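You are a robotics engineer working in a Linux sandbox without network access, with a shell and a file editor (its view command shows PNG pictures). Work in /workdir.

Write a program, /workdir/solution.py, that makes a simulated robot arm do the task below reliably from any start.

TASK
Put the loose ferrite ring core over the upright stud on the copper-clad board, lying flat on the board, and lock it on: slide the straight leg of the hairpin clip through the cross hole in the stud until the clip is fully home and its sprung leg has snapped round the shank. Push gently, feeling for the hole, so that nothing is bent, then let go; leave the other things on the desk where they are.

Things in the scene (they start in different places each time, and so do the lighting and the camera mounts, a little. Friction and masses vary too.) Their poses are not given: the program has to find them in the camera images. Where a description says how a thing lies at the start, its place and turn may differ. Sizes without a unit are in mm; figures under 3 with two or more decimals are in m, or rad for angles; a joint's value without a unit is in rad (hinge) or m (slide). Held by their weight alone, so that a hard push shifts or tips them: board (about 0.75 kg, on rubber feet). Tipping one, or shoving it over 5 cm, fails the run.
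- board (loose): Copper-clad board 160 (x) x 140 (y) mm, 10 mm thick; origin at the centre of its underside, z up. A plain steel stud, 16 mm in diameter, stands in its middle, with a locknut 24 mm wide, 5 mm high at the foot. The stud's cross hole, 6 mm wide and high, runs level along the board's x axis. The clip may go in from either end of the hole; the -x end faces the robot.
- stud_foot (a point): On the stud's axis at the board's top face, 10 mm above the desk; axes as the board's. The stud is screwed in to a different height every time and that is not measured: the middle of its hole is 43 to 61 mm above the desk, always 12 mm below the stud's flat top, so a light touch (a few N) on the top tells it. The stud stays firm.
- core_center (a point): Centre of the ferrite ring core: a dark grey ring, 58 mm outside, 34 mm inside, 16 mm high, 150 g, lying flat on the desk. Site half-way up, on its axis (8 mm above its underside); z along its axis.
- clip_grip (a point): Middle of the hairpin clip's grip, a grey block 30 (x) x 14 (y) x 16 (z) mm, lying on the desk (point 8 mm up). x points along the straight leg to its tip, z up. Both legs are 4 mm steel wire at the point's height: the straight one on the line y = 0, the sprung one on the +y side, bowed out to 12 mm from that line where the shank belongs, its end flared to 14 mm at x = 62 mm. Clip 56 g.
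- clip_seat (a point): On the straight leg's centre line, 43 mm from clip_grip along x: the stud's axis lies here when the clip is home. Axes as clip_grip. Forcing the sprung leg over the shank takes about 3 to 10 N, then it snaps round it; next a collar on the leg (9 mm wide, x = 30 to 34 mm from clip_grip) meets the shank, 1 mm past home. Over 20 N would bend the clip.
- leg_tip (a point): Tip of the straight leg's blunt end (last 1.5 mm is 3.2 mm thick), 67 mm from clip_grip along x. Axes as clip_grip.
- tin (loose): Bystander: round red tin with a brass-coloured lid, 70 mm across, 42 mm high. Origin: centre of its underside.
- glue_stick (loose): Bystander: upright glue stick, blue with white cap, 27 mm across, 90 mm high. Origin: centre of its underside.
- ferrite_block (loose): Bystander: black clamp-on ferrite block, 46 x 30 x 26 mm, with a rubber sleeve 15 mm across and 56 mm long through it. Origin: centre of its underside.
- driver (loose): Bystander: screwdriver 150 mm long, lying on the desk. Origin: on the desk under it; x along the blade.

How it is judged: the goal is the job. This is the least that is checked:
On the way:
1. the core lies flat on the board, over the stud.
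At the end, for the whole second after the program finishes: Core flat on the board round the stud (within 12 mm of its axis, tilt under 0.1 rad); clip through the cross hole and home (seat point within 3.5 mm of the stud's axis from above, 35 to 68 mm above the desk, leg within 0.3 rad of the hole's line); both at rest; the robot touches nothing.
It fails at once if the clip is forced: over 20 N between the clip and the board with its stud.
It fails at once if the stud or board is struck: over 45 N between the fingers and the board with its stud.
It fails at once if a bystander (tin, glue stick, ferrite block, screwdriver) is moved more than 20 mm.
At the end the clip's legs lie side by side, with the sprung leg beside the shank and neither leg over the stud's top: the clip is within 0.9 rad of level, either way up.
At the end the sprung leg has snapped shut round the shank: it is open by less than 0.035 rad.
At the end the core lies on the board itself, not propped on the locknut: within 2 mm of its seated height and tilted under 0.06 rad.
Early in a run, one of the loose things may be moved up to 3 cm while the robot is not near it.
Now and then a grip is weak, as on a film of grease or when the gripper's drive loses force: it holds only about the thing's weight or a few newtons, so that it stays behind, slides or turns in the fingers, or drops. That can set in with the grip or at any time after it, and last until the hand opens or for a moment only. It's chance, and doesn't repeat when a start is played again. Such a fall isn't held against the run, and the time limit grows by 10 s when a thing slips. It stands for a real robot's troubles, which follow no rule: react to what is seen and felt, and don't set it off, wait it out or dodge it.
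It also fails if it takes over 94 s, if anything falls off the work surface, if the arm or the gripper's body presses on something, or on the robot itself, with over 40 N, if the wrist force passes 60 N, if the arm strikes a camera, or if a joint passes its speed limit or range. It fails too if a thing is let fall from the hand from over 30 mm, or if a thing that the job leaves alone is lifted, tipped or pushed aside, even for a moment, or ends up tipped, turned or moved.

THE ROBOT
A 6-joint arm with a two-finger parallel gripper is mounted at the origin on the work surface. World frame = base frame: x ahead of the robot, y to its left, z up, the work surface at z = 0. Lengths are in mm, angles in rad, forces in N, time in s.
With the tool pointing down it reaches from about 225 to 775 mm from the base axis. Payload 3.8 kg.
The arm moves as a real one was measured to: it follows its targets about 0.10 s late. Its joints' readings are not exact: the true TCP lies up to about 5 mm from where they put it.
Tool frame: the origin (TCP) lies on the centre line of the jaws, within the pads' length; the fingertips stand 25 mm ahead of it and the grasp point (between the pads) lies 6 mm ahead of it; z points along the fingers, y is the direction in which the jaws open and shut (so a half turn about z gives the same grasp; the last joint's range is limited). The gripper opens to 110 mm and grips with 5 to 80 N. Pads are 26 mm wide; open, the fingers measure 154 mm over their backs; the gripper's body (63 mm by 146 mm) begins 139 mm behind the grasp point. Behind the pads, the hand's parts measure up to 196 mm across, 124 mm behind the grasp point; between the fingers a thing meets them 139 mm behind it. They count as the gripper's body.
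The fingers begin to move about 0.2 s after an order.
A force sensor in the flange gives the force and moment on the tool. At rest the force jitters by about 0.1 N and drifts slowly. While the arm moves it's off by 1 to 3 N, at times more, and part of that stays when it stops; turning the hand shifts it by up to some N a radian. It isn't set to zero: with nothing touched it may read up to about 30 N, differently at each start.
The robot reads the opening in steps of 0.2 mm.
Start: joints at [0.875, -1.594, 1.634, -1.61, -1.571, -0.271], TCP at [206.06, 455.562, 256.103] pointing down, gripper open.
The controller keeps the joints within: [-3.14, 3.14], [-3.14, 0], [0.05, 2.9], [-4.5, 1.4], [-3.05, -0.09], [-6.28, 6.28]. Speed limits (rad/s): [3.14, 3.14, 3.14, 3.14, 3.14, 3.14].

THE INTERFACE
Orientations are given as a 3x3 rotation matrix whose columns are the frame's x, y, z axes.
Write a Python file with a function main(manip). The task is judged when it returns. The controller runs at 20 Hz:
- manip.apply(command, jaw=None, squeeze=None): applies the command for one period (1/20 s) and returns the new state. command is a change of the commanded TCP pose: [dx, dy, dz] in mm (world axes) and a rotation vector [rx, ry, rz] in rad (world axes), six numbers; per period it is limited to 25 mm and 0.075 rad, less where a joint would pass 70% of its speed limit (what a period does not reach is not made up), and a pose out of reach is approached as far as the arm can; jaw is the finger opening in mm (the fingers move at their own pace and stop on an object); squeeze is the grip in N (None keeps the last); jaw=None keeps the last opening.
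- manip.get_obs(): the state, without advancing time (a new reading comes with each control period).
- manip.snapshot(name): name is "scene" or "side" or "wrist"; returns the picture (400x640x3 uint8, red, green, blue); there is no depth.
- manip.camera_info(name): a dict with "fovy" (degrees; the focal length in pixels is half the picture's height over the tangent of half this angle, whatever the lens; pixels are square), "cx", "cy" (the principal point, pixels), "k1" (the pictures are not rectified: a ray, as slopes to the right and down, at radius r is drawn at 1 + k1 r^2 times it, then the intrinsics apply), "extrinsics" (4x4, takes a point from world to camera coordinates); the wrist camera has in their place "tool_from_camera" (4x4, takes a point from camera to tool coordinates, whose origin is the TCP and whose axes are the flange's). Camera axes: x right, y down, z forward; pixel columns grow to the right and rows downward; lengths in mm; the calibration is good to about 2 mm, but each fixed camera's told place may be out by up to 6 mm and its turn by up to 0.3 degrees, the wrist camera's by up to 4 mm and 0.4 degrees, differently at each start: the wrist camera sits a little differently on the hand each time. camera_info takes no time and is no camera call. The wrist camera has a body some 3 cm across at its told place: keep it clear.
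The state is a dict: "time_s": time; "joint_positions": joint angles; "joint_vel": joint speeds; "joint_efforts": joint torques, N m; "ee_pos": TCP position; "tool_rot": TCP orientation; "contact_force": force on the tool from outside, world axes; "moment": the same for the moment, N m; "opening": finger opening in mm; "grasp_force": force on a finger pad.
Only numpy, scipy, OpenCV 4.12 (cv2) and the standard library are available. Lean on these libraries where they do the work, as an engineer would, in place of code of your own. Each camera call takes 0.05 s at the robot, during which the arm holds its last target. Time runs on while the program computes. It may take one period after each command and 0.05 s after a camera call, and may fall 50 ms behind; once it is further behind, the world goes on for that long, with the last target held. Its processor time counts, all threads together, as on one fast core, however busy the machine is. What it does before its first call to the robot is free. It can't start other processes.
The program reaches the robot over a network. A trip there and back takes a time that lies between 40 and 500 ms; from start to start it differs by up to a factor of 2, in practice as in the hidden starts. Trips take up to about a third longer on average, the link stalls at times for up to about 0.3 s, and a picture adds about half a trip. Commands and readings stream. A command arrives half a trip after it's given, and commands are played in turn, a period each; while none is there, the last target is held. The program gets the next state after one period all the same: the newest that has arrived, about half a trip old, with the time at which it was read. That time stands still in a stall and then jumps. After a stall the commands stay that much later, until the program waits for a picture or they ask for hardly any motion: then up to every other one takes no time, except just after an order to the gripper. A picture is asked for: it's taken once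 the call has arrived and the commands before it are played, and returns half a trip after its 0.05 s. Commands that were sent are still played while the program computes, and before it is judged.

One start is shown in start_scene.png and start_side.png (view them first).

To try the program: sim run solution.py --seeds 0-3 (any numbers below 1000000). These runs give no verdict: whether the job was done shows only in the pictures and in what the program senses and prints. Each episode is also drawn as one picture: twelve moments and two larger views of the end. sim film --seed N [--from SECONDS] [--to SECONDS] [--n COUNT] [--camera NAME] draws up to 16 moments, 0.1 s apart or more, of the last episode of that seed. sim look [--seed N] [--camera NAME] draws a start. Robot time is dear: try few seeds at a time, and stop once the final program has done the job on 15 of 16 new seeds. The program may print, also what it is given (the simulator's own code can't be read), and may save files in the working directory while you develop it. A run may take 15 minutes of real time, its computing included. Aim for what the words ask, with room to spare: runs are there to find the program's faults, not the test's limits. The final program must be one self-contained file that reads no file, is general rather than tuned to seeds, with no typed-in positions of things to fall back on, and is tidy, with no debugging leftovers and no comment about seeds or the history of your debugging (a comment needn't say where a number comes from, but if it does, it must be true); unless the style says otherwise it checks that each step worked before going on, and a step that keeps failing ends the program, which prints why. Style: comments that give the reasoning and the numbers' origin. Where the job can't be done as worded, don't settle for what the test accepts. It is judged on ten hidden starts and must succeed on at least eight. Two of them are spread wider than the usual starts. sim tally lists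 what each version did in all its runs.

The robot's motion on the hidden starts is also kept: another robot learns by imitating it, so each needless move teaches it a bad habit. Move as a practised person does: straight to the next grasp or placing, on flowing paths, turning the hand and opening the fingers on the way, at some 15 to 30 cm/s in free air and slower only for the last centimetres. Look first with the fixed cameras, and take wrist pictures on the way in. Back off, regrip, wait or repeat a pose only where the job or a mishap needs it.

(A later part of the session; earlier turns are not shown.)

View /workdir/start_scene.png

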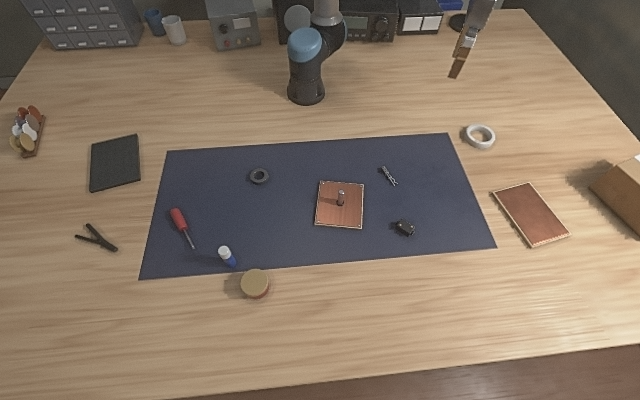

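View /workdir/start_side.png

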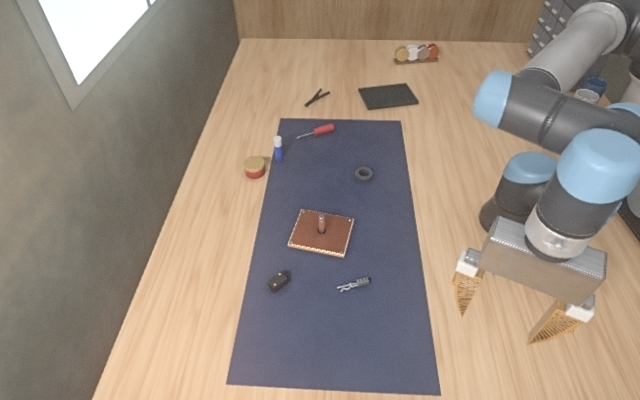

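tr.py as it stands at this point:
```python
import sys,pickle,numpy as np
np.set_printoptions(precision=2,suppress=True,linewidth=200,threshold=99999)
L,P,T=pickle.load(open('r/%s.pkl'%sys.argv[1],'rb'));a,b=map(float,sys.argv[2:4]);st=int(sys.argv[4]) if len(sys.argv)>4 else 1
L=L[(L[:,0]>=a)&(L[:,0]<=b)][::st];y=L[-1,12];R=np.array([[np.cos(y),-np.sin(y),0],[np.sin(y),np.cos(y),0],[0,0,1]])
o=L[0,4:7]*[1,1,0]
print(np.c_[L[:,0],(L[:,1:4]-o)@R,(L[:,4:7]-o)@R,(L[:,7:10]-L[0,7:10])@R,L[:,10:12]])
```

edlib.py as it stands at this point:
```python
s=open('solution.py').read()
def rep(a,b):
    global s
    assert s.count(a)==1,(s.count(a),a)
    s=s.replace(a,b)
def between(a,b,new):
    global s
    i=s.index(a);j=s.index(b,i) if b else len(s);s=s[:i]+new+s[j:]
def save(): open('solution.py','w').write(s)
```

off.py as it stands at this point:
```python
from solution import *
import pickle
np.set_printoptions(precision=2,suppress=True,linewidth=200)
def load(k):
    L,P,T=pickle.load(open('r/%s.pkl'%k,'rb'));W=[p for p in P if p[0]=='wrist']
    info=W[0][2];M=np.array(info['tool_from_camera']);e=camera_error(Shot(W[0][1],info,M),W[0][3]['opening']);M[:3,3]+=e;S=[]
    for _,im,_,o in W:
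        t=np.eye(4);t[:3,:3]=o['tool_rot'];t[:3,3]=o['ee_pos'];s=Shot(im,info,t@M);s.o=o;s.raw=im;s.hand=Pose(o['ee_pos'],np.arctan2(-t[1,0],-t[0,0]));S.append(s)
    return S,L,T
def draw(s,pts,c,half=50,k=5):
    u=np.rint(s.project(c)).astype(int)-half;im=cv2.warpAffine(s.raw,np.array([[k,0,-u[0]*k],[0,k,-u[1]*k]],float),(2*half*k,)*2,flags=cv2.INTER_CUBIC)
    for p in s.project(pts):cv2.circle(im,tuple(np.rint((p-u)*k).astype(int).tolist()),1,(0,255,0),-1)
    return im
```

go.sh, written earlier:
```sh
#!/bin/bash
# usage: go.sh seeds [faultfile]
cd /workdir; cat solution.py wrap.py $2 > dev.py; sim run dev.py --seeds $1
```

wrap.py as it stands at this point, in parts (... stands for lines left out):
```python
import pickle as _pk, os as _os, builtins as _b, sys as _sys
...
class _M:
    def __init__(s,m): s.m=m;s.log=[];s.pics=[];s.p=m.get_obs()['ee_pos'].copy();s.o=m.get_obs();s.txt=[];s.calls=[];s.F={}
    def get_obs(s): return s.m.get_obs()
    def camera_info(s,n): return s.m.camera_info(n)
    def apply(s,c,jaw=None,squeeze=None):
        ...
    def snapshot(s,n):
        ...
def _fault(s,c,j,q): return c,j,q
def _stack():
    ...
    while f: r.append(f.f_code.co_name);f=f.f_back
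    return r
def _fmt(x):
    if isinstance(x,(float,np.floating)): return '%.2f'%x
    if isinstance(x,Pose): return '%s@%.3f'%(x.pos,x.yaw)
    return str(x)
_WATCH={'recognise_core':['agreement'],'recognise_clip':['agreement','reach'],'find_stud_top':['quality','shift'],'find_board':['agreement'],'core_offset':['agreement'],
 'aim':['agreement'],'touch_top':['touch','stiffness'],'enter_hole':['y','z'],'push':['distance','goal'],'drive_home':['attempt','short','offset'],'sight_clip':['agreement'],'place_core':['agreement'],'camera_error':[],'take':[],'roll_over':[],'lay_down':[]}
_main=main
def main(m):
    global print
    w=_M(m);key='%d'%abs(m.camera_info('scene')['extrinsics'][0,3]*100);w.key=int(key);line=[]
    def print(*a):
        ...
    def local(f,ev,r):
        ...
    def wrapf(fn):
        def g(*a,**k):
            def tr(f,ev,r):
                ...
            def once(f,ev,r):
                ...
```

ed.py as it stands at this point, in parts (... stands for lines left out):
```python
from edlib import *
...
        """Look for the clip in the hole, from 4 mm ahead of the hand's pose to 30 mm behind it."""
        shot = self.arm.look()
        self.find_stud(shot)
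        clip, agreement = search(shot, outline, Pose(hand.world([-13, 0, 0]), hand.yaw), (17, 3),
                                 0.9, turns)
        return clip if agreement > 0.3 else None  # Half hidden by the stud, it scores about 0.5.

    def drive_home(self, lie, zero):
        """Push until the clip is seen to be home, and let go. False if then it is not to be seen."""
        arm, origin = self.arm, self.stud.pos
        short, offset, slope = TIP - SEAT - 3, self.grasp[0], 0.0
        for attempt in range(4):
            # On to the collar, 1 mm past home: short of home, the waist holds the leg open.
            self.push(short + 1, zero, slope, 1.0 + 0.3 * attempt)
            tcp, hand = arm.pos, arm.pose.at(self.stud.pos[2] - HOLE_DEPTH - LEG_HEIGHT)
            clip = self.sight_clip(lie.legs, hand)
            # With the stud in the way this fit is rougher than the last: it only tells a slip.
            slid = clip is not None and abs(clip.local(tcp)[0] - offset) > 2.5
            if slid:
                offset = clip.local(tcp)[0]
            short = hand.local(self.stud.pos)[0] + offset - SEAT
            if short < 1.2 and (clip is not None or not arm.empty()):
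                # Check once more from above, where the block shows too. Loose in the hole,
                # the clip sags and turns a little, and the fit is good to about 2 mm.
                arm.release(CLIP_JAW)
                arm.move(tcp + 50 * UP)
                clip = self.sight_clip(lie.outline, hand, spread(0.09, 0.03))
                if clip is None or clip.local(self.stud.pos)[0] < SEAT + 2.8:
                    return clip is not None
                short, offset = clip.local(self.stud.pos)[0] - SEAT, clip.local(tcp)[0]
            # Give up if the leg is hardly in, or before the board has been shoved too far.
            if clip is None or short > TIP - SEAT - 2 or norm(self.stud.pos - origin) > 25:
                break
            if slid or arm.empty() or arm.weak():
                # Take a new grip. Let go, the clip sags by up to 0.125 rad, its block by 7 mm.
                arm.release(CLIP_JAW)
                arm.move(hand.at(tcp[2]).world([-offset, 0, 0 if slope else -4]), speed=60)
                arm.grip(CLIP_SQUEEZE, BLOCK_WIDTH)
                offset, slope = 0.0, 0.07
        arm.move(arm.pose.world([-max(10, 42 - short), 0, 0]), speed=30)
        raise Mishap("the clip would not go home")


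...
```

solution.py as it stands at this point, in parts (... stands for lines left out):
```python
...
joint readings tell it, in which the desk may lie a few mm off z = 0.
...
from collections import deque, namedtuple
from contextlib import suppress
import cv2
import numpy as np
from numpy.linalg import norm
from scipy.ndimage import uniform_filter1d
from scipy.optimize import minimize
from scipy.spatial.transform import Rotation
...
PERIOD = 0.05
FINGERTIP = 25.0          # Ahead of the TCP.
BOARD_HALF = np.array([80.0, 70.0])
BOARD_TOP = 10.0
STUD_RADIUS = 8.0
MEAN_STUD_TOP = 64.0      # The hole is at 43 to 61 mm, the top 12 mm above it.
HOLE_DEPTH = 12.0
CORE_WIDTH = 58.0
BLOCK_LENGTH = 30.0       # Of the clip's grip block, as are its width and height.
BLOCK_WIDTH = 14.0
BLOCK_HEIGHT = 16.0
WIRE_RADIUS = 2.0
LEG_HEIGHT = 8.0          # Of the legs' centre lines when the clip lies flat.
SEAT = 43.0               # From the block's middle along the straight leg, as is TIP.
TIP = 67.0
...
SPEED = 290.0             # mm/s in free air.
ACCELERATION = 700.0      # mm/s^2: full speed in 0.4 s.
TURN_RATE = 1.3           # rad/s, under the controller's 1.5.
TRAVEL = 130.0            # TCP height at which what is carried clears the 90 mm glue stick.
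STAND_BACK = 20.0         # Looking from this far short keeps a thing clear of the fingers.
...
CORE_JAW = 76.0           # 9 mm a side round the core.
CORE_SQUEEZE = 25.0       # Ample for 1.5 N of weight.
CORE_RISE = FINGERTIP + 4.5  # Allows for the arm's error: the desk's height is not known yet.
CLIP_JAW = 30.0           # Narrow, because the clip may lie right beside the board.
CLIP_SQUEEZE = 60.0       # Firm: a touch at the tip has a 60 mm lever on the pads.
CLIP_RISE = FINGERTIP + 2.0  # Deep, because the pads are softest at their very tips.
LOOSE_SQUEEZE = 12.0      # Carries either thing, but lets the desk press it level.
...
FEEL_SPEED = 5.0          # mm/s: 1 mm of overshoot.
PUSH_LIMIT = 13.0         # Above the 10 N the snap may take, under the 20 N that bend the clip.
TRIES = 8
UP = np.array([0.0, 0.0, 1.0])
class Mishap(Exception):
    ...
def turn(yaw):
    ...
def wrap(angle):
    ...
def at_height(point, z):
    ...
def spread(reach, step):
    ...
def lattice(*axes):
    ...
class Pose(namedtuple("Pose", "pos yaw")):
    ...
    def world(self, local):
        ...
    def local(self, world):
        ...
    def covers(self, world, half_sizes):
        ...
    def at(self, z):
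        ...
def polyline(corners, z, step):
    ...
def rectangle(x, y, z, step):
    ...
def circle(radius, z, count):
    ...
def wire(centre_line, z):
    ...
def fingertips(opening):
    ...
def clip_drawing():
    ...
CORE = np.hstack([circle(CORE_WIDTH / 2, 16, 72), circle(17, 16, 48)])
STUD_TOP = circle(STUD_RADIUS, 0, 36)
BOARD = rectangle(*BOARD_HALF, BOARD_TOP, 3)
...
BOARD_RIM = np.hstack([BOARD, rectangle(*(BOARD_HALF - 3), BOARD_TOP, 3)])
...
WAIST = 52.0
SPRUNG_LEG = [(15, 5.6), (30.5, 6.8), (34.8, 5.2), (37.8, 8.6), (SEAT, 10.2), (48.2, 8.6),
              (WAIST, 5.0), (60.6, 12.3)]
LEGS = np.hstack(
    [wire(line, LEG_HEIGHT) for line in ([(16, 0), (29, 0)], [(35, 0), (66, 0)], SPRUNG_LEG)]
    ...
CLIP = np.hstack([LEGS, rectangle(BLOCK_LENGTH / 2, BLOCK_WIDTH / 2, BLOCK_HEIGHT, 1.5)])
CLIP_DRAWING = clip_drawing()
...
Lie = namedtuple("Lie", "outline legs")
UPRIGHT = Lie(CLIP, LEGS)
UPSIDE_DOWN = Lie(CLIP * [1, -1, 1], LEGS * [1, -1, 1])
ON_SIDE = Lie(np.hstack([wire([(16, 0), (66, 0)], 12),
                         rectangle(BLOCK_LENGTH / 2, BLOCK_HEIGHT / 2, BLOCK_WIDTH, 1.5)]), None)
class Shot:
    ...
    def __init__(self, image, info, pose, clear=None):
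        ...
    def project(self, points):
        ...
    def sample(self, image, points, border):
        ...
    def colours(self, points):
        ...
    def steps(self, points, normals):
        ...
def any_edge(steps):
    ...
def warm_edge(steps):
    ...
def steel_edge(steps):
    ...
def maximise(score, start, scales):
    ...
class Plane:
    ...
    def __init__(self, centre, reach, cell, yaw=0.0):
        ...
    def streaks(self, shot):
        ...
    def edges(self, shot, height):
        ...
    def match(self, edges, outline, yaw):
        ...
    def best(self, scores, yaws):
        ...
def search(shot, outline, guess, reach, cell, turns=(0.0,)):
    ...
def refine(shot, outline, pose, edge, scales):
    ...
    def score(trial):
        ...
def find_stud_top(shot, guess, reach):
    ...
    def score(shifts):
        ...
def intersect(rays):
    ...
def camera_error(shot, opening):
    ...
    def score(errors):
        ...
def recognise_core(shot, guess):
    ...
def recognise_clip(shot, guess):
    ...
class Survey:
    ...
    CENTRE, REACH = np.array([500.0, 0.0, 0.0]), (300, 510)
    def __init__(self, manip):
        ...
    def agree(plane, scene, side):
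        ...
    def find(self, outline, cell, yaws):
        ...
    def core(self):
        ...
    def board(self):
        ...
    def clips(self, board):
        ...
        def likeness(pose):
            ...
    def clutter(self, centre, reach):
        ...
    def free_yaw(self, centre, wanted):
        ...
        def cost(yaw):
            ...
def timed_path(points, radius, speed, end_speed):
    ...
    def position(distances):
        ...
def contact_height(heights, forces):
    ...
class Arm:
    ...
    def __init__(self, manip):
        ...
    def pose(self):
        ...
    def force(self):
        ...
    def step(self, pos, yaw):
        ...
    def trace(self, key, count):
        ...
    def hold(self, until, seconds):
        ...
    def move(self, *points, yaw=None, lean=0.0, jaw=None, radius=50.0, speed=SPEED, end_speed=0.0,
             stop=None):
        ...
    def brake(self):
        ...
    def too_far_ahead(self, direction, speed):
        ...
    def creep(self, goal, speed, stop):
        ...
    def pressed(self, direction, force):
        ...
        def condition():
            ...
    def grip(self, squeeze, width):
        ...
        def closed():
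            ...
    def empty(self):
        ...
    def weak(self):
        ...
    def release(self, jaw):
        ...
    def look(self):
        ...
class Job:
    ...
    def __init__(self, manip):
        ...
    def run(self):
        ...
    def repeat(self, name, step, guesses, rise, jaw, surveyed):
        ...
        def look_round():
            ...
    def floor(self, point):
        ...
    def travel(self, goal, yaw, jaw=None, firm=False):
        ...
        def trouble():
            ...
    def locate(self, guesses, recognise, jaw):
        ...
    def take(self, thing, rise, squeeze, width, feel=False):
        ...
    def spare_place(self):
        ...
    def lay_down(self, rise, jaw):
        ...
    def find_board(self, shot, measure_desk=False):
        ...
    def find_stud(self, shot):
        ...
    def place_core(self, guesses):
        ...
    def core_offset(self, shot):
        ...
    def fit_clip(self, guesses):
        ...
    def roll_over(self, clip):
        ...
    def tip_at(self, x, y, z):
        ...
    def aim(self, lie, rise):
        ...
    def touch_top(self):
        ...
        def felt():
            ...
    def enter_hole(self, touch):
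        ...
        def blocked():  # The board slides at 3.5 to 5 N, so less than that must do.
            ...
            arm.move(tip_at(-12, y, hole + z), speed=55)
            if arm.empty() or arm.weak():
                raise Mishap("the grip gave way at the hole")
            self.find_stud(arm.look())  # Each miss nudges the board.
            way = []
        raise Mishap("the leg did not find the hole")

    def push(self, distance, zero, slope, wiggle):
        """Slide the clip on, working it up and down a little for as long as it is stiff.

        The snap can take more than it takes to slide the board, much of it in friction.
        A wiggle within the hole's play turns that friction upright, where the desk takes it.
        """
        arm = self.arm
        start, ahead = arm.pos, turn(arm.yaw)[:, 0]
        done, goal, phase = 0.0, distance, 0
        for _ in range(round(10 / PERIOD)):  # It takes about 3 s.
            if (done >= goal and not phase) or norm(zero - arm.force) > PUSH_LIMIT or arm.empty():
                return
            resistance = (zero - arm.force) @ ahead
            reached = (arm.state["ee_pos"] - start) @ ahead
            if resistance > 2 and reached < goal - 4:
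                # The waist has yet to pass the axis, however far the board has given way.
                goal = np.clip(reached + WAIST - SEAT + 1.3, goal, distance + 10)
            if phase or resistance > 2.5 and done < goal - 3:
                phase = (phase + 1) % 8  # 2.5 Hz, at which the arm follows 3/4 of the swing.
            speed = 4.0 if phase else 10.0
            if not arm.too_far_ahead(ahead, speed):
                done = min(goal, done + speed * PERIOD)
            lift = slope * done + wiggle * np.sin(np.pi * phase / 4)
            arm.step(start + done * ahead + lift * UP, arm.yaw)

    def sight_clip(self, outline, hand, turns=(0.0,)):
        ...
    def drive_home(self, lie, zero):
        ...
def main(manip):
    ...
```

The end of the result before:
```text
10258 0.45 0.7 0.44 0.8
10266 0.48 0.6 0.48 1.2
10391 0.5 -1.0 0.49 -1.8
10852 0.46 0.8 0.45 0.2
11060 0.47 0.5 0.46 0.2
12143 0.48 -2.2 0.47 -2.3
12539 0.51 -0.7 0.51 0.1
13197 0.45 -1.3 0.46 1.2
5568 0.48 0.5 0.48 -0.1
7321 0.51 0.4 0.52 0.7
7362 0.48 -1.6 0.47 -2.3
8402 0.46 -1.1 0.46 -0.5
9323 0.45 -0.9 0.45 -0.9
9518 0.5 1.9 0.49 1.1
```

```bash
cd /workdir && cat > f4.py <<'E'
_N=[0]
_sc=Job.sight_clip
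def _blind(self,*a):
    r=_sc(self,*a);_N[0]+=1
    return None if _N[0]==1 else r
def _fault(s,c,j,q):
    if _N[0]==0 and 'push' in _stack(): j=13.98
    return c,j,q
Job.sight_clip=_blind
E
sed -i "s/'sight_clip':\['agreement'\]/'sight_clip':[]/" wrap.py; ./go.sh 20 f4.py
```

```text
seed 20: stopped at 21.40 s: the program stopped with an error, or used up its computing time (21.4 s, 0.57 s of it while the program computed)
  peaks (forces smoothed over 0.04 s; joint_speed as a share of its limit): {'wrist_N': 12.87, 'joint_speed': 0.22}
  printed:
    Traceback (most recent call last):
      File "/workdir/dev.py", line 1130, in main
        try: _main(w)
             ~~~~~^^^
      File "/workdir/dev.py", line 1071, in main
        Job(manip).run()
        ~~~~~~~~~~~~~~^^
      File "/workdir/dev.py", line 700, in run
        self.repeat("fitting the clip", self.fit_clip, clips, CLIP_RISE, CLIP_JAW,
        ~~~~~~~~~~~^^^^^^^^^^^^^^^^^^^^^^^^^^^^^^^^^^^^^^^^^^^^^^^^^^^^^^^^^^^^^^^
      File "/workdir/dev.py", line 718, in repeat
        step(guesses)
        ~~~~^^^^^^^^^
      File "/workdir/dev.py", line 884, in fit_clip
        if self.drive_home(lie, zero):
           ~~~~~~~~~~~~~~~^^^^^^^^^^^
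      File "/workdir/dev.py", line 1125, in g
        _sys.settrace(once);return fn(*a,**k)
                                   ~~^^^^^^^^
      File "/workdir/dev.py", line 1042, in drive_home
        clip = self.sight_clip(lie.legs, hand)
      File "/workdir/dev.py", line 1125, in g
        _sys.settrace(once);return fn(*a,**k)
                                   ~~^^^^^^^^
      File "/workdir/dev.py", line 1137, in _blind
        return None if _N[0]==1 else r
      File "/workdir/dev.py", line 1106, in local
        n=f.f_code.co_name;L=f.f_locals;a=[_fmt(L[k]) for k in _WATCH[n] if k in L];S=L.get('self')
                                                               ~~~~~~^^^
    KeyError: '_blind'
          camera_error [ 0.02 -0.68  0.48] | core 0.85 [513.56 375.85   0.  ]@0.000
      4.2 take open 55.2
          board 0.65 | stud_top 6.08 [ 0.12 -0.08] | board 0.57 | core_offset 0.58 [1.15 0.37] | stud_top 4.15 [ 0.13 -1.53]
      9.2 place_core 0.61 [526.17  54.59   2.21]@0.043 top 62.6 land -1.2
          clip 0.67 48 [ 458.79 -261.68    2.21]@-0.130 up
     12.9 take open 11.4
          board 0.94 | stud_top 9.48 [-0.21  0.02]
     15.3 aim 0.68 [ 0.15 -0.57 27.  ]
          touch_top 1.83 3.29 | enter_hole 0 0 | push 22.00 22.00 | board 0.60 | stud_top 7.38 [ 0.22 -0.34]
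     21.4 key 14080
seed 20 drawn, picture: /workdir/pics/film_70_20.png
1 run
```

```bash
cd /workdir && cat >> f4.py <<'E'
del _WATCH['sight_clip']
_sc0=_sc
def _sc(self,*a):
    r=_sc0(self,*a);print('sight',r and r.local(self.stud.pos)[:2]);return r
E
./go.sh 20 f4.py | tail -16
```

```text
     31.6 aim 0.64 [-3.14  0.84 27.  ]
          touch_top 4.77 2.53 | board 0.69 | stud_top 9.93 [-0.04 -0.1 ] | board 0.71 | stud_top 10.05 [-0.3  -0.13] | board 0.73 | stud_top 10.06 [-0.17 -0.05] | board 0.73 | stud_top 10.03 [-0.24 -0.12] | board 0.72 | stud_top 9.98 [-0.19 -0.09] | enter_hole -1.40 0
     41.0 Mishap in fitting the clip: the leg did not find the hole.
          lay_down  | clip 0.66 48 [328.58 -99.9    2.07]@-0.274 up
     44.6 take open 11.4
          board 0.93 | stud_top 9.66 [-0.31 -0.06]
     46.5 aim 0.68 [-0.03 -0.62 27.  ]
          touch_top 2.07 2.81 | enter_hole 0 0 | push 22.00 22.60 | board 0.61 | stud_top 5.81 [ 0.14 -0.41]
     53.0 sight [42.36 -1.28]
          board 0.70 | stud_top 5.24 [ 0.04 -0.43]
     54.4 sight [42.2 -1.2]
     54.4 drive_home 0 -0.15 -0.03 board [-1.3   1.53]
     54.4 Done: the core is seated and the clip is home.
     54.4 key 14080
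seed 20 drawn, picture: /workdir/pics/film_71_20.png
1 run
```

```bash
cd /workdir && python3 -c "
import pickle
L,P,T=pickle.load(open('r/14080.pkl','rb'));print('\n'.join(T))"; python3 tr.py 14080 18.4 32 4; sim film --seed 20 --from 19 --to 41 --n 16 --camera wrist
```

```text
camera_error [ 0.03 -0.68  0.5 ] | core 0.85 [513.57 375.92   0.  ]@0.000
  4.1 take open 55.2
board 0.64 | stud_top 6.11 [ 0.2  -0.05] | board 0.57 | core_offset 0.58 [1.2  0.64] | stud_top 4.09 [-0.01 -1.53]
  9.2 place_core 0.61 [526.11  54.63   2.07]@0.042 top 63.0 land -1.2
clip 0.67 48 [ 458.77 -261.72    2.07]@-0.129 up
 12.8 take open 11.4
board 0.94 | stud_top 9.49 [-0.23 -0.01]
 15.2 aim 0.69 [ 0.16 -0.61 27.  ]
touch_top 1.30 3.22 | enter_hole 0 0 | push 22.00 22.00 | board 0.60 | stud_top 7.24 [ 0.2  -0.36]
 21.4 sight [60.76 -0.75]
board 0.67 | stud_top 6.48 [ 0.35 -0.33]
 22.7 sight [60.58 -0.24]
 24.8 drive_home 0 17.58 18.37 board [-0.38  0.65]
 24.8 Mishap in fitting the clip: the fingers closed to 2 mm on a thing 14 mm wide.
clip 0.60 48 [459.29  52.39   2.07]@0.126 up | clip 0.50 120 [457.34  51.    12.07]@0.129 up
 30.1 take open 11.4
board 0.92 | stud_top 9.54 [-0.22 -0.11]
 31.6 aim 0.64 [-3.14  0.84 27.  ]
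touch_top 4.77 2.53 | board 0.69 | stud_top 9.93 [-0.04 -0.1 ] | board 0.71 | stud_top 10.05 [-0.3  -0.13] | board 0.73 | stud_top 10.06 [-0.17 -0.05] | board 0.73 | stud_top 10.03 [-0.24 -0.12] | board 0.72 | stud_top 9.98 [-0.19 -0.09] | enter_hole -1.40 0
 41.0 Mishap in fitting the clip: the leg did not find the hole.
lay_down  | clip 0.66 48 [328.58 -99.9    2.07]@-0.274 up
 44.6 take open 11.4
board 0.93 | stud_top 9.66 [-0.31 -0.06]
 46.5 aim 0.68 [-0.03 -0.62 27.  ]
touch_top 2.07 2.81 | enter_hole 0 0 | push 22.00 22.60 | board 0.61 | stud_top 5.81 [ 0.14 -0.41]
 53.0 sight [42.36 -1.28]
board 0.70 | stud_top 5.24 [ 0.04 -0.43]
 54.4 sight [42.2 -1.2]
 54.4 drive_home 0 -0.15 -0.03 board [-1.3   1.53]
 54.4 Done: the core is seated and the clip is home.
 54.4 key 14080
[[ 18.43   2.81  -0.03  71.41   0.     0.    71.36   0.     0.     0.    11.39  60.  ]
 [ 18.63   6.01  -0.05  71.41   2.68  -0.02  71.37   0.16   0.52   0.34  11.39  60.  ]
 [ 18.82   8.91  -0.07  71.41   5.75  -0.04  71.37   0.47   0.43  -0.14  11.39  60.  ]
 [ 19.02  10.91  -0.09  71.41   8.66  -0.06  71.36   1.17   0.37  -0.66  11.39  60.  ]
 [ 19.23  12.91  -0.11  71.41  10.73  -0.08  71.38   0.96   0.66  -0.17  13.9    1.11]
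 [ 19.43  14.91  -0.12  71.41  12.73  -0.08  71.37   0.57   0.39   0.24  13.9    0.07]
 [ 19.62  16.91  -0.14  71.41  14.76  -0.11  71.41   0.21   0.51   0.46  13.9    0.01]
 [ 19.83  18.91  -0.15  71.41  16.85  -0.14  71.41   0.19   0.43   0.39  13.9    0.  ]
 [ 20.02  20.91  -0.17  71.41  18.76  -0.16  71.4    0.53   0.3    0.61  13.9    0.  ]
 [ 20.23  22.91  -0.19  71.41  20.84  -0.17  71.41  -0.04   0.57   0.2   13.9    0.  ]
 [ 20.43  24.91  -0.2   71.41  22.76  -0.17  71.4   -0.15   0.64   0.34  13.9    0.  ]
 [ 20.62  26.91  -0.22  71.41  24.78  -0.2   71.42   0.21   0.05   0.73  13.9    0.  ]
 [ 20.82  28.91  -0.23  71.41  26.77  -0.21  71.42   0.01   0.13   0.38  13.9    0.  ]
 [ 21.03  30.41  -0.24  71.41  28.84  -0.24  71.4    0.22   0.22   0.06  13.9    0.01]
 [ 21.51  30.41  -0.24  71.41  30.39  -0.22  71.43  -0.15   0.65   0.89   2.12   0.43]
 [ 21.7   30.41  -0.24  71.41  30.4   -0.23  71.42   0.07   0.49   0.41   6.75   0.05]
 [ 21.91  30.41  -0.24  78.85  30.39  -0.25  71.44  -0.04   0.12   0.21  29.72   0.  ]
 [ 22.11  30.41  -0.24 108.19  30.16  -0.2   79.89   1.05   0.61  -0.05  29.91   0.  ]
 [ 22.31  30.41  -0.24 121.41  30.57  -0.28 107.93   1.41   0.84   0.36  29.91   0.  ]
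 [ 22.78  30.13  -0.24 120.6   30.39  -0.24 121.41   1.1    0.4    0.17  29.91   0.  ]
 [ 22.98  26.47  -0.21 109.83  30.03  -0.3  120.12   0.85   0.55   1.79  29.91   0.  ]
 [ 23.18  22.65  -0.18  98.62  26.41  -0.23 109.62   1.41   0.38   0.36  29.91   0.  ]
 [ 23.38  18.84  -0.15  87.4   22.74  -0.18  98.88   0.13   0.     0.34  29.91   0.  ]
 [ 23.58  15.02  -0.12  76.19  18.77  -0.14  87.21   0.61  -0.11   0.77  29.91   0.  ]
 [ 23.77  12.03  -0.1   67.41  15.26  -0.13  76.85   0.39   0.51   0.59  29.91   0.  ]
 [ 23.98  12.03  -0.1   67.41  12.15  -0.09  68.03   0.63  -0.14  -0.2   29.91   0.  ]
 [ 24.18  12.03  -0.1   67.41  12.    -0.08  67.4    0.48  -2.58   0.74  11.77   2.18]
 [ 24.38  12.03  -0.1   67.41  12.03  -0.1   67.42   0.82   0.18   1.04   2.12   0.74]
 [ 24.58  12.03  -0.1   67.41  12.02  -0.11  67.42   0.58   0.26   0.95   1.93   0.44]
 [ 24.78  12.03  -0.1   67.41  12.04  -0.1   67.43   0.96   0.33   0.63   6.75   0.02]
 [ 24.98  12.03  -0.1   75.08  12.02  -0.1   67.41   0.89   0.27   0.55  29.34   0.  ]
 [ 25.18   7.04  -0.06 107.86  11.77  -0.06  75.33   0.72   0.5   -0.98  29.91   0.  ]
 [ 25.38 -19.41   0.13 128.72   6.68  -0.14 106.41   1.76   0.21   1.33  29.91   0.  ]
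 [ 25.58 -32.97   0.23 130.   -18.01   0.05 127.91  -0.08   0.57   0.71  29.91   0.  ]
 [ 25.78 -32.97   0.23 130.   -32.21   0.22 130.14   0.79   0.17   0.78  29.91   0.  ]
 [ 26.27 -21.15  -1.31 130.   -32.81   0.24 129.99   0.54   0.     0.87  29.91   0.  ]
 [ 26.48 -14.29  -2.21 130.   -21.76  -1.23 130.09   0.86   0.48  -0.04  29.91   0.  ]
 [ 27.72 -13.85  -2.2  129.25 -14.3   -2.22 130.     0.19   0.9    0.79  29.91   0.  ]
 [ 27.92  -4.02  -2.06 111.07 -13.3   -2.21 128.49  -0.42   1.1    1.46  29.91   0.  ]
 [ 28.12   3.63  -1.95  72.84  -3.38  -2.12 109.74   1.88  -0.14   2.46  29.91   0.  ]
 [ 28.31   3.63  -1.95  56.07   3.25  -1.96  74.29   1.21   1.02  -0.22  29.91   0.  ]
 [ 28.52   3.63  -1.95  54.57   3.39  -1.91  56.75   0.21   1.03  -0.06  29.91   0.  ]
 [ 28.71   3.63  -1.95  51.57   3.62  -1.95  54.63   0.67   1.18   1.33  29.91   0.  ]
 [ 28.92   3.63  -1.95  48.57   3.63  -1.95  51.54   0.14   1.18   0.75  29.91   0.  ]
 [ 29.11   3.63  -1.95  45.57   3.61  -1.94  48.63   0.26   1.62   1.02  29.91   0.  ]
 [ 29.32   3.63  -1.95  42.57   3.62  -1.96  45.52   0.13   0.78   1.14  29.91   0.  ]
 [ 29.51   3.63  -1.95  39.57   3.62  -1.97  42.64   0.22   0.68   0.32  29.91   0.  ]
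 [ 29.71   3.63  -1.95  39.07   3.6   -1.95  39.72   0.3    0.53   0.57  29.91   0.  ]
 [ 29.91   3.63  -1.95  39.07   3.58  -1.95  39.06   0.31   0.45   1.31  25.28   0.  ]
 [ 30.12   3.63  -1.95  39.93   3.63  -2.24  39.09  -0.11  -1.55   0.84  11.39  59.97]
 [ 30.32   3.63  -1.95  59.87   3.31  -2.21  40.61  -0.23  -1.47  -3.88  11.39  59.97]
 [ 30.51   3.19  -1.88 102.81   2.61  -1.77  59.05   0.43   0.74  -9.69  11.39  60.  ]
 [ 30.71  -1.15  -1.22 129.1    2.55  -1.81 100.3   -0.49   1.55  -7.82  11.39  60.  ]
 [ 30.91  -8.6   -0.09 114.86  -1.02  -1.26 127.58   0.25  -0.28   0.66  11.39  60.  ]
 [ 31.12  -9.37   0.03  94.97  -8.16  -0.14 114.01   0.8    0.23  -0.64  11.39  60.  ]
 [ 31.31  -9.37   0.03  94.12  -9.62   0.08  95.9    0.82   0.28  -0.26  11.39  60.  ]
 [ 31.78  -4.22   0.6   93.67  -9.4    0.06  94.08   0.9   -0.2    0.12  11.39  60.  ]
 [ 31.98   2.26   1.31  90.62  -4.03   0.63  93.64   0.07   0.04  -0.26  11.39  60.  ]]
picture: /workdir/pics/part_7_20.png
```

View /workdir/pics/part_7_20.png

```bash
cd /workdir && sim film --seed 20 --from 19 --to 34 --n 16 --camera side
```

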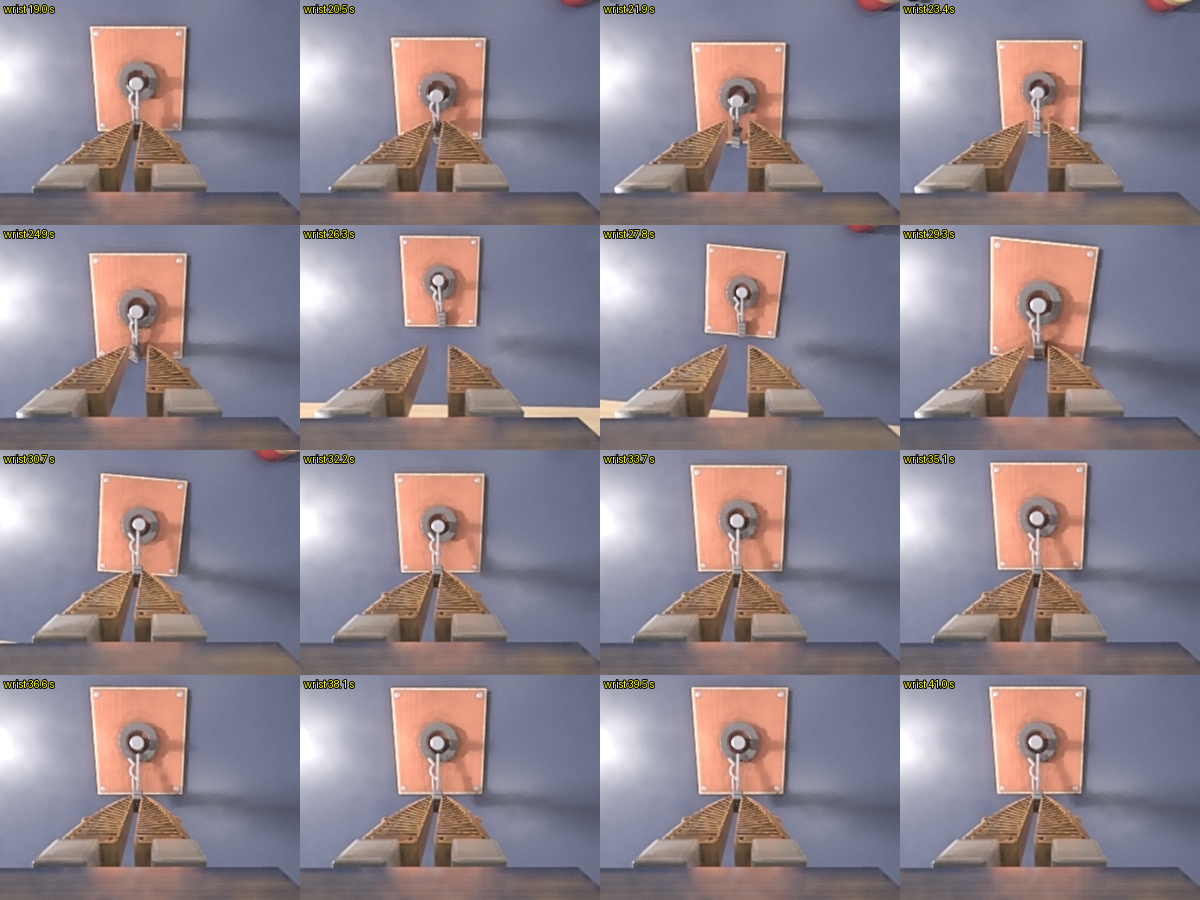

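```text
picture: /workdir/pics/part_8_20.png
```

```bash
cd /workdir && cat > ed.py <<'E'
from edlib import *
between("                # Take a new grip. Let go,","        arm.move(arm.pose.world([-max(10, 42",'''                self.regrip(hand.at(tcp[2]).world([-offset, 0, 0]), short)
                offset = 0.0
''')
rep("    def drive_home(self, lie, zero):",'''    def regrip(self, level, short):
        """Take a new hold of a clip that is partly in; level is the TCP's place to push from.

        Let go, it tips by the hole's 2 mm of play, and about 1 mm of give, over the length
        that is inside. A loose grip lets it swing level again as its block is lifted back.
        """
        arm = self.arm
        inside = min(2 * STUD_RADIUS, TIP - SEAT + STUD_RADIUS - short)
        sag = 1 + (SEAT - STUD_RADIUS + short) * 3 / inside
        arm.release(CLIP_JAW)
        arm.move(level - sag * UP, speed=60)
        arm.grip(LOOSE_SQUEEZE, BLOCK_WIDTH)
        arm.move(level, speed=30)
        arm.squeeze = CLIP_SQUEEZE

    def drive_home(self, lie, zero):''')
rep("short, offset, slope = TIP - SEAT - 3, self.grasp[0], 0.0","short, offset = TIP - SEAT - 3, self.grasp[0]")
rep("self.push(short + 1, zero, slope, ","self.push(short + 1, zero, ")
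rep("def push(self, distance, zero, slope, wiggle):","def push(self, distance, zero, wiggle):")
rep("lift = slope * done + wiggle","lift = wiggle")
save()
E
python3 ed.py; sed -i 's/return None if _N\[0\]==1 else r/return None if _N[0]==1 and self.manip.key==14080 else r/; s/j=13.98/j=13.98 if s.key==14080 else 13.95/' f4.py; ./go.sh 20,21 f4.py | cut -c1-200
```

```text
seed 20: ran (53.02 s, 0.82 s of it while the program computed)
  peaks (forces smoothed over 0.04 s; joint_speed as a share of its limit): {'wrist_N': 22.46, 'joint_speed': 0.27}
  printed:
          camera_error [ 0.07 -0.74  0.7 ] | core 0.84 [513.56 375.81   0.  ]@0.000
      4.1 take open 55.2
          board 0.65 | stud_top 6.11 [ 0.16 -0.06] | board 0.57 | core_offset 0.59 [1.08 0.27] | stud_top 4.21 [-0.01 -1.46]
      9.1 place_core 0.62 [526.12  54.5    1.86]@0.042 top 63.1 land -1.2
          clip 0.68 48 [ 458.76 -261.8     1.86]@-0.129 up
     12.8 take open 11.4
          board 0.94 | stud_top 9.51 [-0.34 -0.09]
     15.2 aim 0.69 [ 0.18 -0.52 27.  ]
          touch_top 1.36 3.02 | enter_hole 0 0 | push 22.00 22.00 | board 0.60 | stud_top 7.18 [ 0.3 -0.4]
     21.3 sight [61.79 -0.83]
          board 0.67 | stud_top 6.37 [ 0.18 -0.11]
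     22.7 sight [60.43  1.72]
          push 18.43 28.43 | board 0.63 | stud_top 7.94 [-0.19 -0.34]
     29.8 sight [54.3  -1.77]
          push 11.03 21.03 | board 0.63 | stud_top 7.79 [-0.2  -0.38]
     34.1 sight [54.26 -1.81]
     35.3 drive_home 2 9.98 0.00 board [-42.22   1.45]
     35.3 Mishap in fitting the clip: the clip would not go home.
          lay_down  | clip 0.62 48 [ 325.63 -102.21    1.86]@-0.284 up
     38.9 take open 11.4
     39.4 aim [ 0.18 -0.52 27.  ]
     39.4 Mishap in fitting the clip: the grip has weakened.
          lay_down  | clip 0.62 48 [ 325.32 -102.94    1.86]@-0.267 up
     41.4 take open 9.1
          board 0.93 | stud_top 9.63 [-0.26 -0.09]
     43.5 aim 0.68 [ 0.1 -0.6 27. ]
          touch_top 2.60 0.96 | enter_hole 0 0 | push 22.00 22.57 | board 0.60 | stud_top 5.82 [ 0.17 -0.48]
     50.3 sight [42.67 -2.29]
          board 0.70 | stud_top 5.26 [ 0.11 -0.63]
     51.7 sight [42.42 -1.67]
     51.7 drive_home 0 -0.58 0.10 board [-0.69  1.21]
     51.7 Done: the core is seated and the clip is home.
     51.7 key 14080
seed 21: ran (36.71 s, 0.77 s of it while the program computed)
  peaks (forces smoothed over 0.04 s; joint_speed as a share of its limit): {'wrist_N': 13.21, 'joint_speed': 0.24}
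  printed:
          camera_error [ 1.46 -0.4  -0.85] | core 0.91 [ 554.01 -200.91    0.  ]@-0.400
      5.6 take open 54.8
          board 0.71 | stud_top 6.78 [-0.71  0.07] | board 0.55 | core_offset 0.54 [0.37 1.02] | stud_top 8.57 [-1.07 -1.14]
     10.7 place_core 0.53 [585.11  76.6    3.15]@-0.349 top 66.7 land -1.0
          clip 0.72 48 [423.72 337.35   3.15]@0.612 up
     14.5 take open 11.4
          board 0.88 | stud_top 9.83 [-0.55  0.09]
     16.6 aim 0.59 [ 1.75 -0.38 27.  ]
          touch_top 1.89 3.13 | enter_hole 0 0 | push 22.00 29.86 | board 0.55 | stud_top 7.25 [-0.53  0.11]
     23.4 sight None
          board 0.63 | stud_top 7.42 [-0.56  0.02]
     24.9 sight [58.99 -0.59]
          push 16.99 26.99 | board 0.61 | stud_top 8.32 [-0.55 -0.16]
     31.5 sight [54.6  -2.71]
          push 10.67 14.74 | board 0.60 | stud_top 7.34 [-0.6  -0.18]
     33.9 sight [42.88 -2.11]
          board 0.70 | stud_top 6.61 [-0.51 -0.41]
     35.4 sight [41.75 -1.84]
     35.4 drive_home 2 -1.74 0.00 board [-24.26   2.3 ]
     35.4 Done: the core is seated and the clip is home.
     35.4 key 15666
seed 20 drawn, picture: /workdir/pics/film_73_20.png
seed 21 drawn, picture: /workdir/pics/film_73_21.png
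2 run
```

```bash
cd /workdir && python3 tr.py 14080 23.6 28.2 2; python3 tr.py 15666 25.8 33.9 3; cat > t15.py <<'E'
from off import *
import sys
rows=[]
for k in sys.argv[1:]:
    S,L,T=load(k);r=[]
    for s in S[5:9]:
        c=s.hand.at(S[5].hand.pos[2]).world([35,0,-19]);r.append(draw(s,np.array([c]),c,55,4))
    rows.append(np.hstack(r))
cv2.imwrite('pics/m.png',np.vstack(rows)[...,::-1])
E
python3 t15.py 14080 15666
```

View /workdir/pics/m.png

```text
[[23.62 -3.25 -0.01 70.93  0.    0.   81.84  0.    0.    0.   29.91  0.  ]
 [23.72 -4.91 -0.01 65.37 -1.52 -0.02 76.75 -0.88 -0.67 -0.3  29.91  0.  ]
 [23.82 -6.43 -0.01 60.28 -3.18 -0.02 71.18 -0.2  -1.17 -0.22 29.91  0.  ]
 [23.93 -6.66 -0.01 59.49 -4.97 -0.02 65.18 -0.7  -0.65 -0.18 29.91  0.  ]
 [24.02 -6.66 -0.01 59.49 -6.32  0.02 60.98  0.15 -0.75 -0.82 29.91  0.  ]
 [24.12 -6.66 -0.01 59.49 -6.72  0.01 59.61 -0.31 -1.12 -0.09 29.91  0.  ]
 [24.22 -6.66 -0.01 59.49 -6.69  0.   59.49 -0.22 -1.03 -0.06 25.28  0.  ]
 [24.32 -6.66 -0.01 59.49 -6.77 -0.03 59.44 -0.52 -1.16  0.07 12.74 11.48]
 [24.42 -6.66 -0.01 60.3  -6.76  0.   59.44 -0.56 -1.22 -0.11 12.74 11.48]
 [24.52 -6.66 -0.01 63.21 -6.77 -0.01 59.44 -0.54 -1.08 -0.21 12.74 11.48]
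 [24.62 -6.66 -0.01 66.12 -6.94 -0.   60.54 -1.19 -0.7  -1.55 12.93 11.45]
 [24.73 -6.66 -0.01 69.02 -6.93  0.01 63.14 -0.46 -1.27 -1.63 12.74 11.49]
 [24.82 -6.66 -0.01 71.29 -6.87  0.03 66.04 -0.58 -0.23 -2.53 12.54 11.56]
 [24.93 -5.66 -0.01 71.29 -6.9   0.03 68.9  -0.28 -0.58 -2.52 12.54 11.64]
 [25.02 -4.66 -0.01 71.29 -6.88  0.13 70.57 -1.73 -0.65 -6.2  10.81 58.99]
 [25.12 -3.66 -0.01 71.29 -6.27  0.12 70.75 -1.6  -0.72 -6.57 10.81 59.03]
 [25.23 -2.66 -0.01 71.29 -5.3   0.14 70.72 -1.71  0.28 -5.79 10.81 59.03]
 [25.32 -1.66 -0.01 71.29 -4.35  0.15 70.7  -1.43 -0.24 -6.15 10.81 59.02]
 [25.42 -0.66 -0.01 71.29 -3.41  0.11 70.71 -2.53 -0.8  -5.88 10.81 59.02]
 [25.52 -0.46 -0.01 72.59 -2.43  0.13 70.69 -1.93 -0.19 -5.38 10.81 59.02]
 [25.62 -0.06 -0.01 71.29 -1.63  0.14 70.95 -1.74 -0.41 -6.67 10.81 59.01]
 [25.73  0.34 -0.01 69.99 -1.1   0.12 71.64 -1.35 -0.68 -6.55 10.81 59.06]
 [25.82  1.04 -0.01 71.29 -0.73  0.13 70.71 -1.56 -0.74 -4.86 10.81 59.1 ]
 [25.93  2.04 -0.01 71.29 -0.21  0.15 69.88 -1.7  -0.29 -3.49 10.81 59.15]
 [26.02  3.04 -0.01 71.29  0.54  0.18 70.6  -1.58 -0.02 -4.43 10.81 59.11]
 [26.12  3.74 -0.01 72.2   1.41  0.16 70.71 -2.67 -0.84 -4.9  10.81 59.1 ]
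 [26.22  4.14 -0.01 72.2   2.31  0.12 70.74 -2.46 -0.97 -4.82 10.81 59.1 ]
 [26.32  4.54 -0.01 70.37  2.96  0.11 71.44 -1.44 -0.65 -5.79 10.81 59.06]
 [26.43  4.94 -0.01 70.37  3.48  0.1  71.27 -1.9  -0.53 -5.18 10.81 59.07]
 [26.52  5.94 -0.01 71.29  3.91  0.11 70.01 -2.18 -0.66 -3.72 10.81 59.14]
 [26.62  6.64 -0.01 72.2   4.3   0.12 70.09 -2.68 -0.48 -3.84 10.81 59.13]
 [26.73  7.04 -0.01 72.2   5.32  0.12 70.72 -1.72 -0.22 -4.3  10.81 59.11]
 [26.82  7.44 -0.01 70.37  5.89  0.13 71.48 -1.96 -0.75 -5.68 10.81 59.07]
 [26.93  7.84 -0.01 70.37  6.39  0.1  71.39 -2.03 -0.71 -5.   10.81 59.07]
 [27.02  8.84 -0.02 71.29  6.79  0.11 70.1  -2.83 -0.65 -3.42 10.81 59.14]
 [27.12  9.24 -0.02 72.59  7.15  0.12 70.1  -3.26 -0.7  -3.74 10.81 59.14]
 [27.22  9.64 -0.02 71.29  7.98  0.08 70.87 -2.47 -0.25 -4.91 10.81 59.1 ]
 [27.32 10.04 -0.02 69.99  8.52  0.09 71.7  -1.78 -1.05 -5.93 10.81 59.06]
 [27.43 10.74 -0.02 71.29  8.98  0.08 70.74 -2.95 -0.44 -3.71 10.81 59.11]
 [27.52 11.14 -0.02 72.59  9.33  0.08 69.84 -3.2  -0.77 -2.7  10.81 59.15]
 [27.62 11.54 -0.02 71.29  9.93  0.07 70.78 -2.13 -0.59 -4.71 10.81 59.1 ]
 [27.73 11.94 -0.02 69.99 10.47  0.08 71.68 -1.36 -0.02 -6.13 10.81 59.06]
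 [27.82 12.64 -0.02 71.29 10.89  0.07 70.74 -2.32  0.18 -3.78 10.81 59.11]
 [27.93 13.34 -0.02 72.2  11.22  0.06 69.84 -3.36 -0.41 -2.87 10.81 59.15]
 [28.02 13.74 -0.02 72.2  11.97  0.09 70.53 -1.89 -0.46 -3.89 10.81 59.12]
 [28.12 14.14 -0.02 70.37 12.57  0.08 71.4  -1.12 -0.85 -5.45 10.81 59.07]]
[[ 25.82  -5.06   0.01  77.4    0.     0.    88.98   0.     0.     0.    29.91   0.  ]
 [ 25.98  -8.61   0.01  69.24  -3.55   0.    80.83   0.31   0.43   0.24  29.91   0.  ]
 [ 26.12  -9.96   0.01  66.16  -7.09   0.01  72.69   1.01   0.08   0.86  29.91   0.  ]
 [ 26.27  -9.96   0.01  66.16  -9.76  -0.02  66.74   0.16  -0.74  -0.66  29.91   0.  ]
 [ 26.43  -9.96   0.01  66.16  -9.95  -0.01  66.17   1.    -0.65   0.02  27.02   0.  ]
 [ 26.57  -9.96   0.01  66.16 -10.04   0.03  66.12  -0.05  -0.77   0.03  12.74  11.59]
 [ 26.73  -9.96   0.01  68.48 -10.06   0.02  66.1   -0.11  -0.55   0.18  12.74  11.59]
 [ 26.88  -9.96   0.01  72.92 -10.17  -0.02  66.91  -0.25   0.07  -1.43  12.74  11.59]
 [ 27.02  -9.96   0.01  76.72 -10.2    0.    70.83  -0.49  -0.05  -2.61  12.74  11.64]
 [ 27.18  -8.46   0.01  76.72 -10.24   0.06  75.08   0.42   0.11  -4.46  11.    59.23]
 [ 27.32  -6.96   0.01  76.72  -9.74  -0.05  76.07  -0.79  -0.19  -6.35  11.    59.25]
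 [ 27.48  -5.46   0.01  76.72  -8.31  -0.07  76.05  -1.02  -0.54  -6.21  11.    59.25]
 [ 27.62  -3.96   0.01  76.72  -6.8   -0.05  76.05  -1.51  -0.86  -6.71  11.    59.25]
 [ 27.77  -3.26   0.01  78.02  -5.3   -0.05  76.07  -1.48  -0.22  -6.06  11.    59.25]
 [ 27.93  -2.66   0.01  75.8   -4.25  -0.09  76.68  -1.39  -0.47  -7.03  11.    59.29]
 [ 28.07  -1.76   0.01  76.72  -3.53  -0.06  76.21  -1.02  -0.29  -5.24  11.    59.34]
 [ 28.23  -0.26   0.01  76.72  -2.78  -0.01  75.51   0.25   0.31  -3.99  11.    59.37]
 [ 28.38   1.24   0.01  76.72  -1.57  -0.    76.1   -1.41   0.12  -4.72  11.    59.35]
 [ 28.52   2.74   0.01  76.72  -0.06  -0.03  76.13  -1.74  -0.38  -4.93  11.    59.35]
 [ 28.68   3.14   0.01  77.64   1.44  -0.06  76.13  -1.25  -0.9   -4.86  11.    59.35]
 [ 28.82   3.74   0.01  75.42   2.23  -0.06  77.03  -0.66  -0.35  -7.    11.    59.3 ]
 [ 28.98   4.94   0.01  76.72   2.82  -0.06  75.55  -1.75   0.04  -3.75  11.    59.37]
 [ 29.12   5.54   0.01  77.64   3.74  -0.03  75.89  -1.45  -0.24  -4.    11.    59.36]
 [ 29.27   6.14   0.01  75.42   4.6   -0.06  77.03  -0.74  -0.3   -6.45  11.    59.3 ]
 [ 29.43   7.34   0.01  76.72   5.29  -0.05  75.6   -1.22  -0.66  -3.38  11.    59.38]
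 [ 29.57   8.34   0.01  77.64   6.09  -0.04  75.85  -1.5   -0.74  -3.69  11.    59.36]
 [ 29.73   8.94   0.01  76.72   7.41  -0.05  76.33  -0.89   0.19  -5.74  11.    59.34]
 [ 29.88   9.54   0.01  75.8    8.06  -0.07  76.83  -1.52  -0.2   -5.54  11.    59.32]
 [ 30.02  10.44   0.01  78.02   8.64  -0.04  75.26  -2.66   0.22  -2.31  11.    59.4 ]
 [ 30.18  11.04   0.01  75.8    9.48  -0.04  76.72  -1.32   0.34  -5.92  11.    59.32]
 [ 30.32  11.94   0.01  76.72  10.16  -0.04  76.25  -1.56  -0.17  -4.21  11.    59.35]
 [ 30.48  12.84   0.01  78.02  10.76  -0.06  75.45  -2.81  -0.62  -2.79  11.    59.38]
 [ 30.62  13.44   0.01  75.8   11.88  -0.05  76.78  -1.28  -0.51  -5.9   11.    59.32]
 [ 30.77  14.34   0.01  76.72  12.55  -0.06  76.22  -1.61  -0.34  -4.73  11.    59.35]
 [ 30.93  15.84   0.01  76.72  13.14  -0.03  75.44  -2.2   -0.62  -2.99  11.    59.38]
 [ 31.07  17.04   0.01  76.72  14.57  -0.02  76.15  -1.31  -0.46  -3.82  11.    59.35]
 [ 31.23  17.04   0.01  76.72  15.98  -0.02  76.16  -1.64  -0.68  -4.15  11.    59.36]
 [ 31.62  17.64   0.01  77.85  16.36  -0.03  76.16  -1.91  -0.25  -4.51  11.    59.36]
 [ 31.77  18.24   0.01  75.12  16.78  -0.05  77.27  -0.56  -0.49  -6.5   11.    59.3 ]
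 [ 31.92  19.44   0.01  76.72  17.36  -0.05  75.45  -2.8   -0.8   -1.81  11.    59.39]
 [ 32.07  20.04   0.01  77.85  18.2   -0.03  75.83  -2.06  -0.29  -3.82  11.    59.37]
 [ 32.22  20.64   0.01  75.12  19.11  -0.06  77.25  -0.52  -0.16  -6.29  11.    59.3 ]
 [ 32.37  21.54   0.01  77.85  19.77  -0.04  75.45  -2.72  -0.21  -2.18  11.    59.39]
 [ 32.52  22.14   0.01  76.72  20.53  -0.04  76.08  -1.48  -0.39  -4.25  11.    59.36]
 [ 32.67  22.74   0.01  75.59  21.27  -0.06  77.02  -0.79   0.1   -5.56  11.    59.32]
 [ 32.82  24.24   0.01  76.72  22.1   -0.04  75.2    0.26  -0.19  -1.29  11.    59.4 ]
 [ 32.97  25.74   0.01  76.72  23.36  -0.05  76.27   0.49  -0.39  -3.16  11.    59.36]
 [ 33.12  27.24   0.01  76.72  24.91  -0.07  76.4    0.73  -1.11  -3.84  11.    59.36]
 [ 33.27  28.74   0.01  76.72  26.3   -0.12  76.35   0.11  -0.55  -3.45  11.    59.37]
 [ 33.42  30.24   0.01  76.72  27.87  -0.14  76.4   -0.16  -0.86  -2.87  11.    59.38]
 [ 33.57  31.74   0.01  76.72  29.39  -0.16  76.44   0.26  -0.93  -2.39  11.    59.39]]
```

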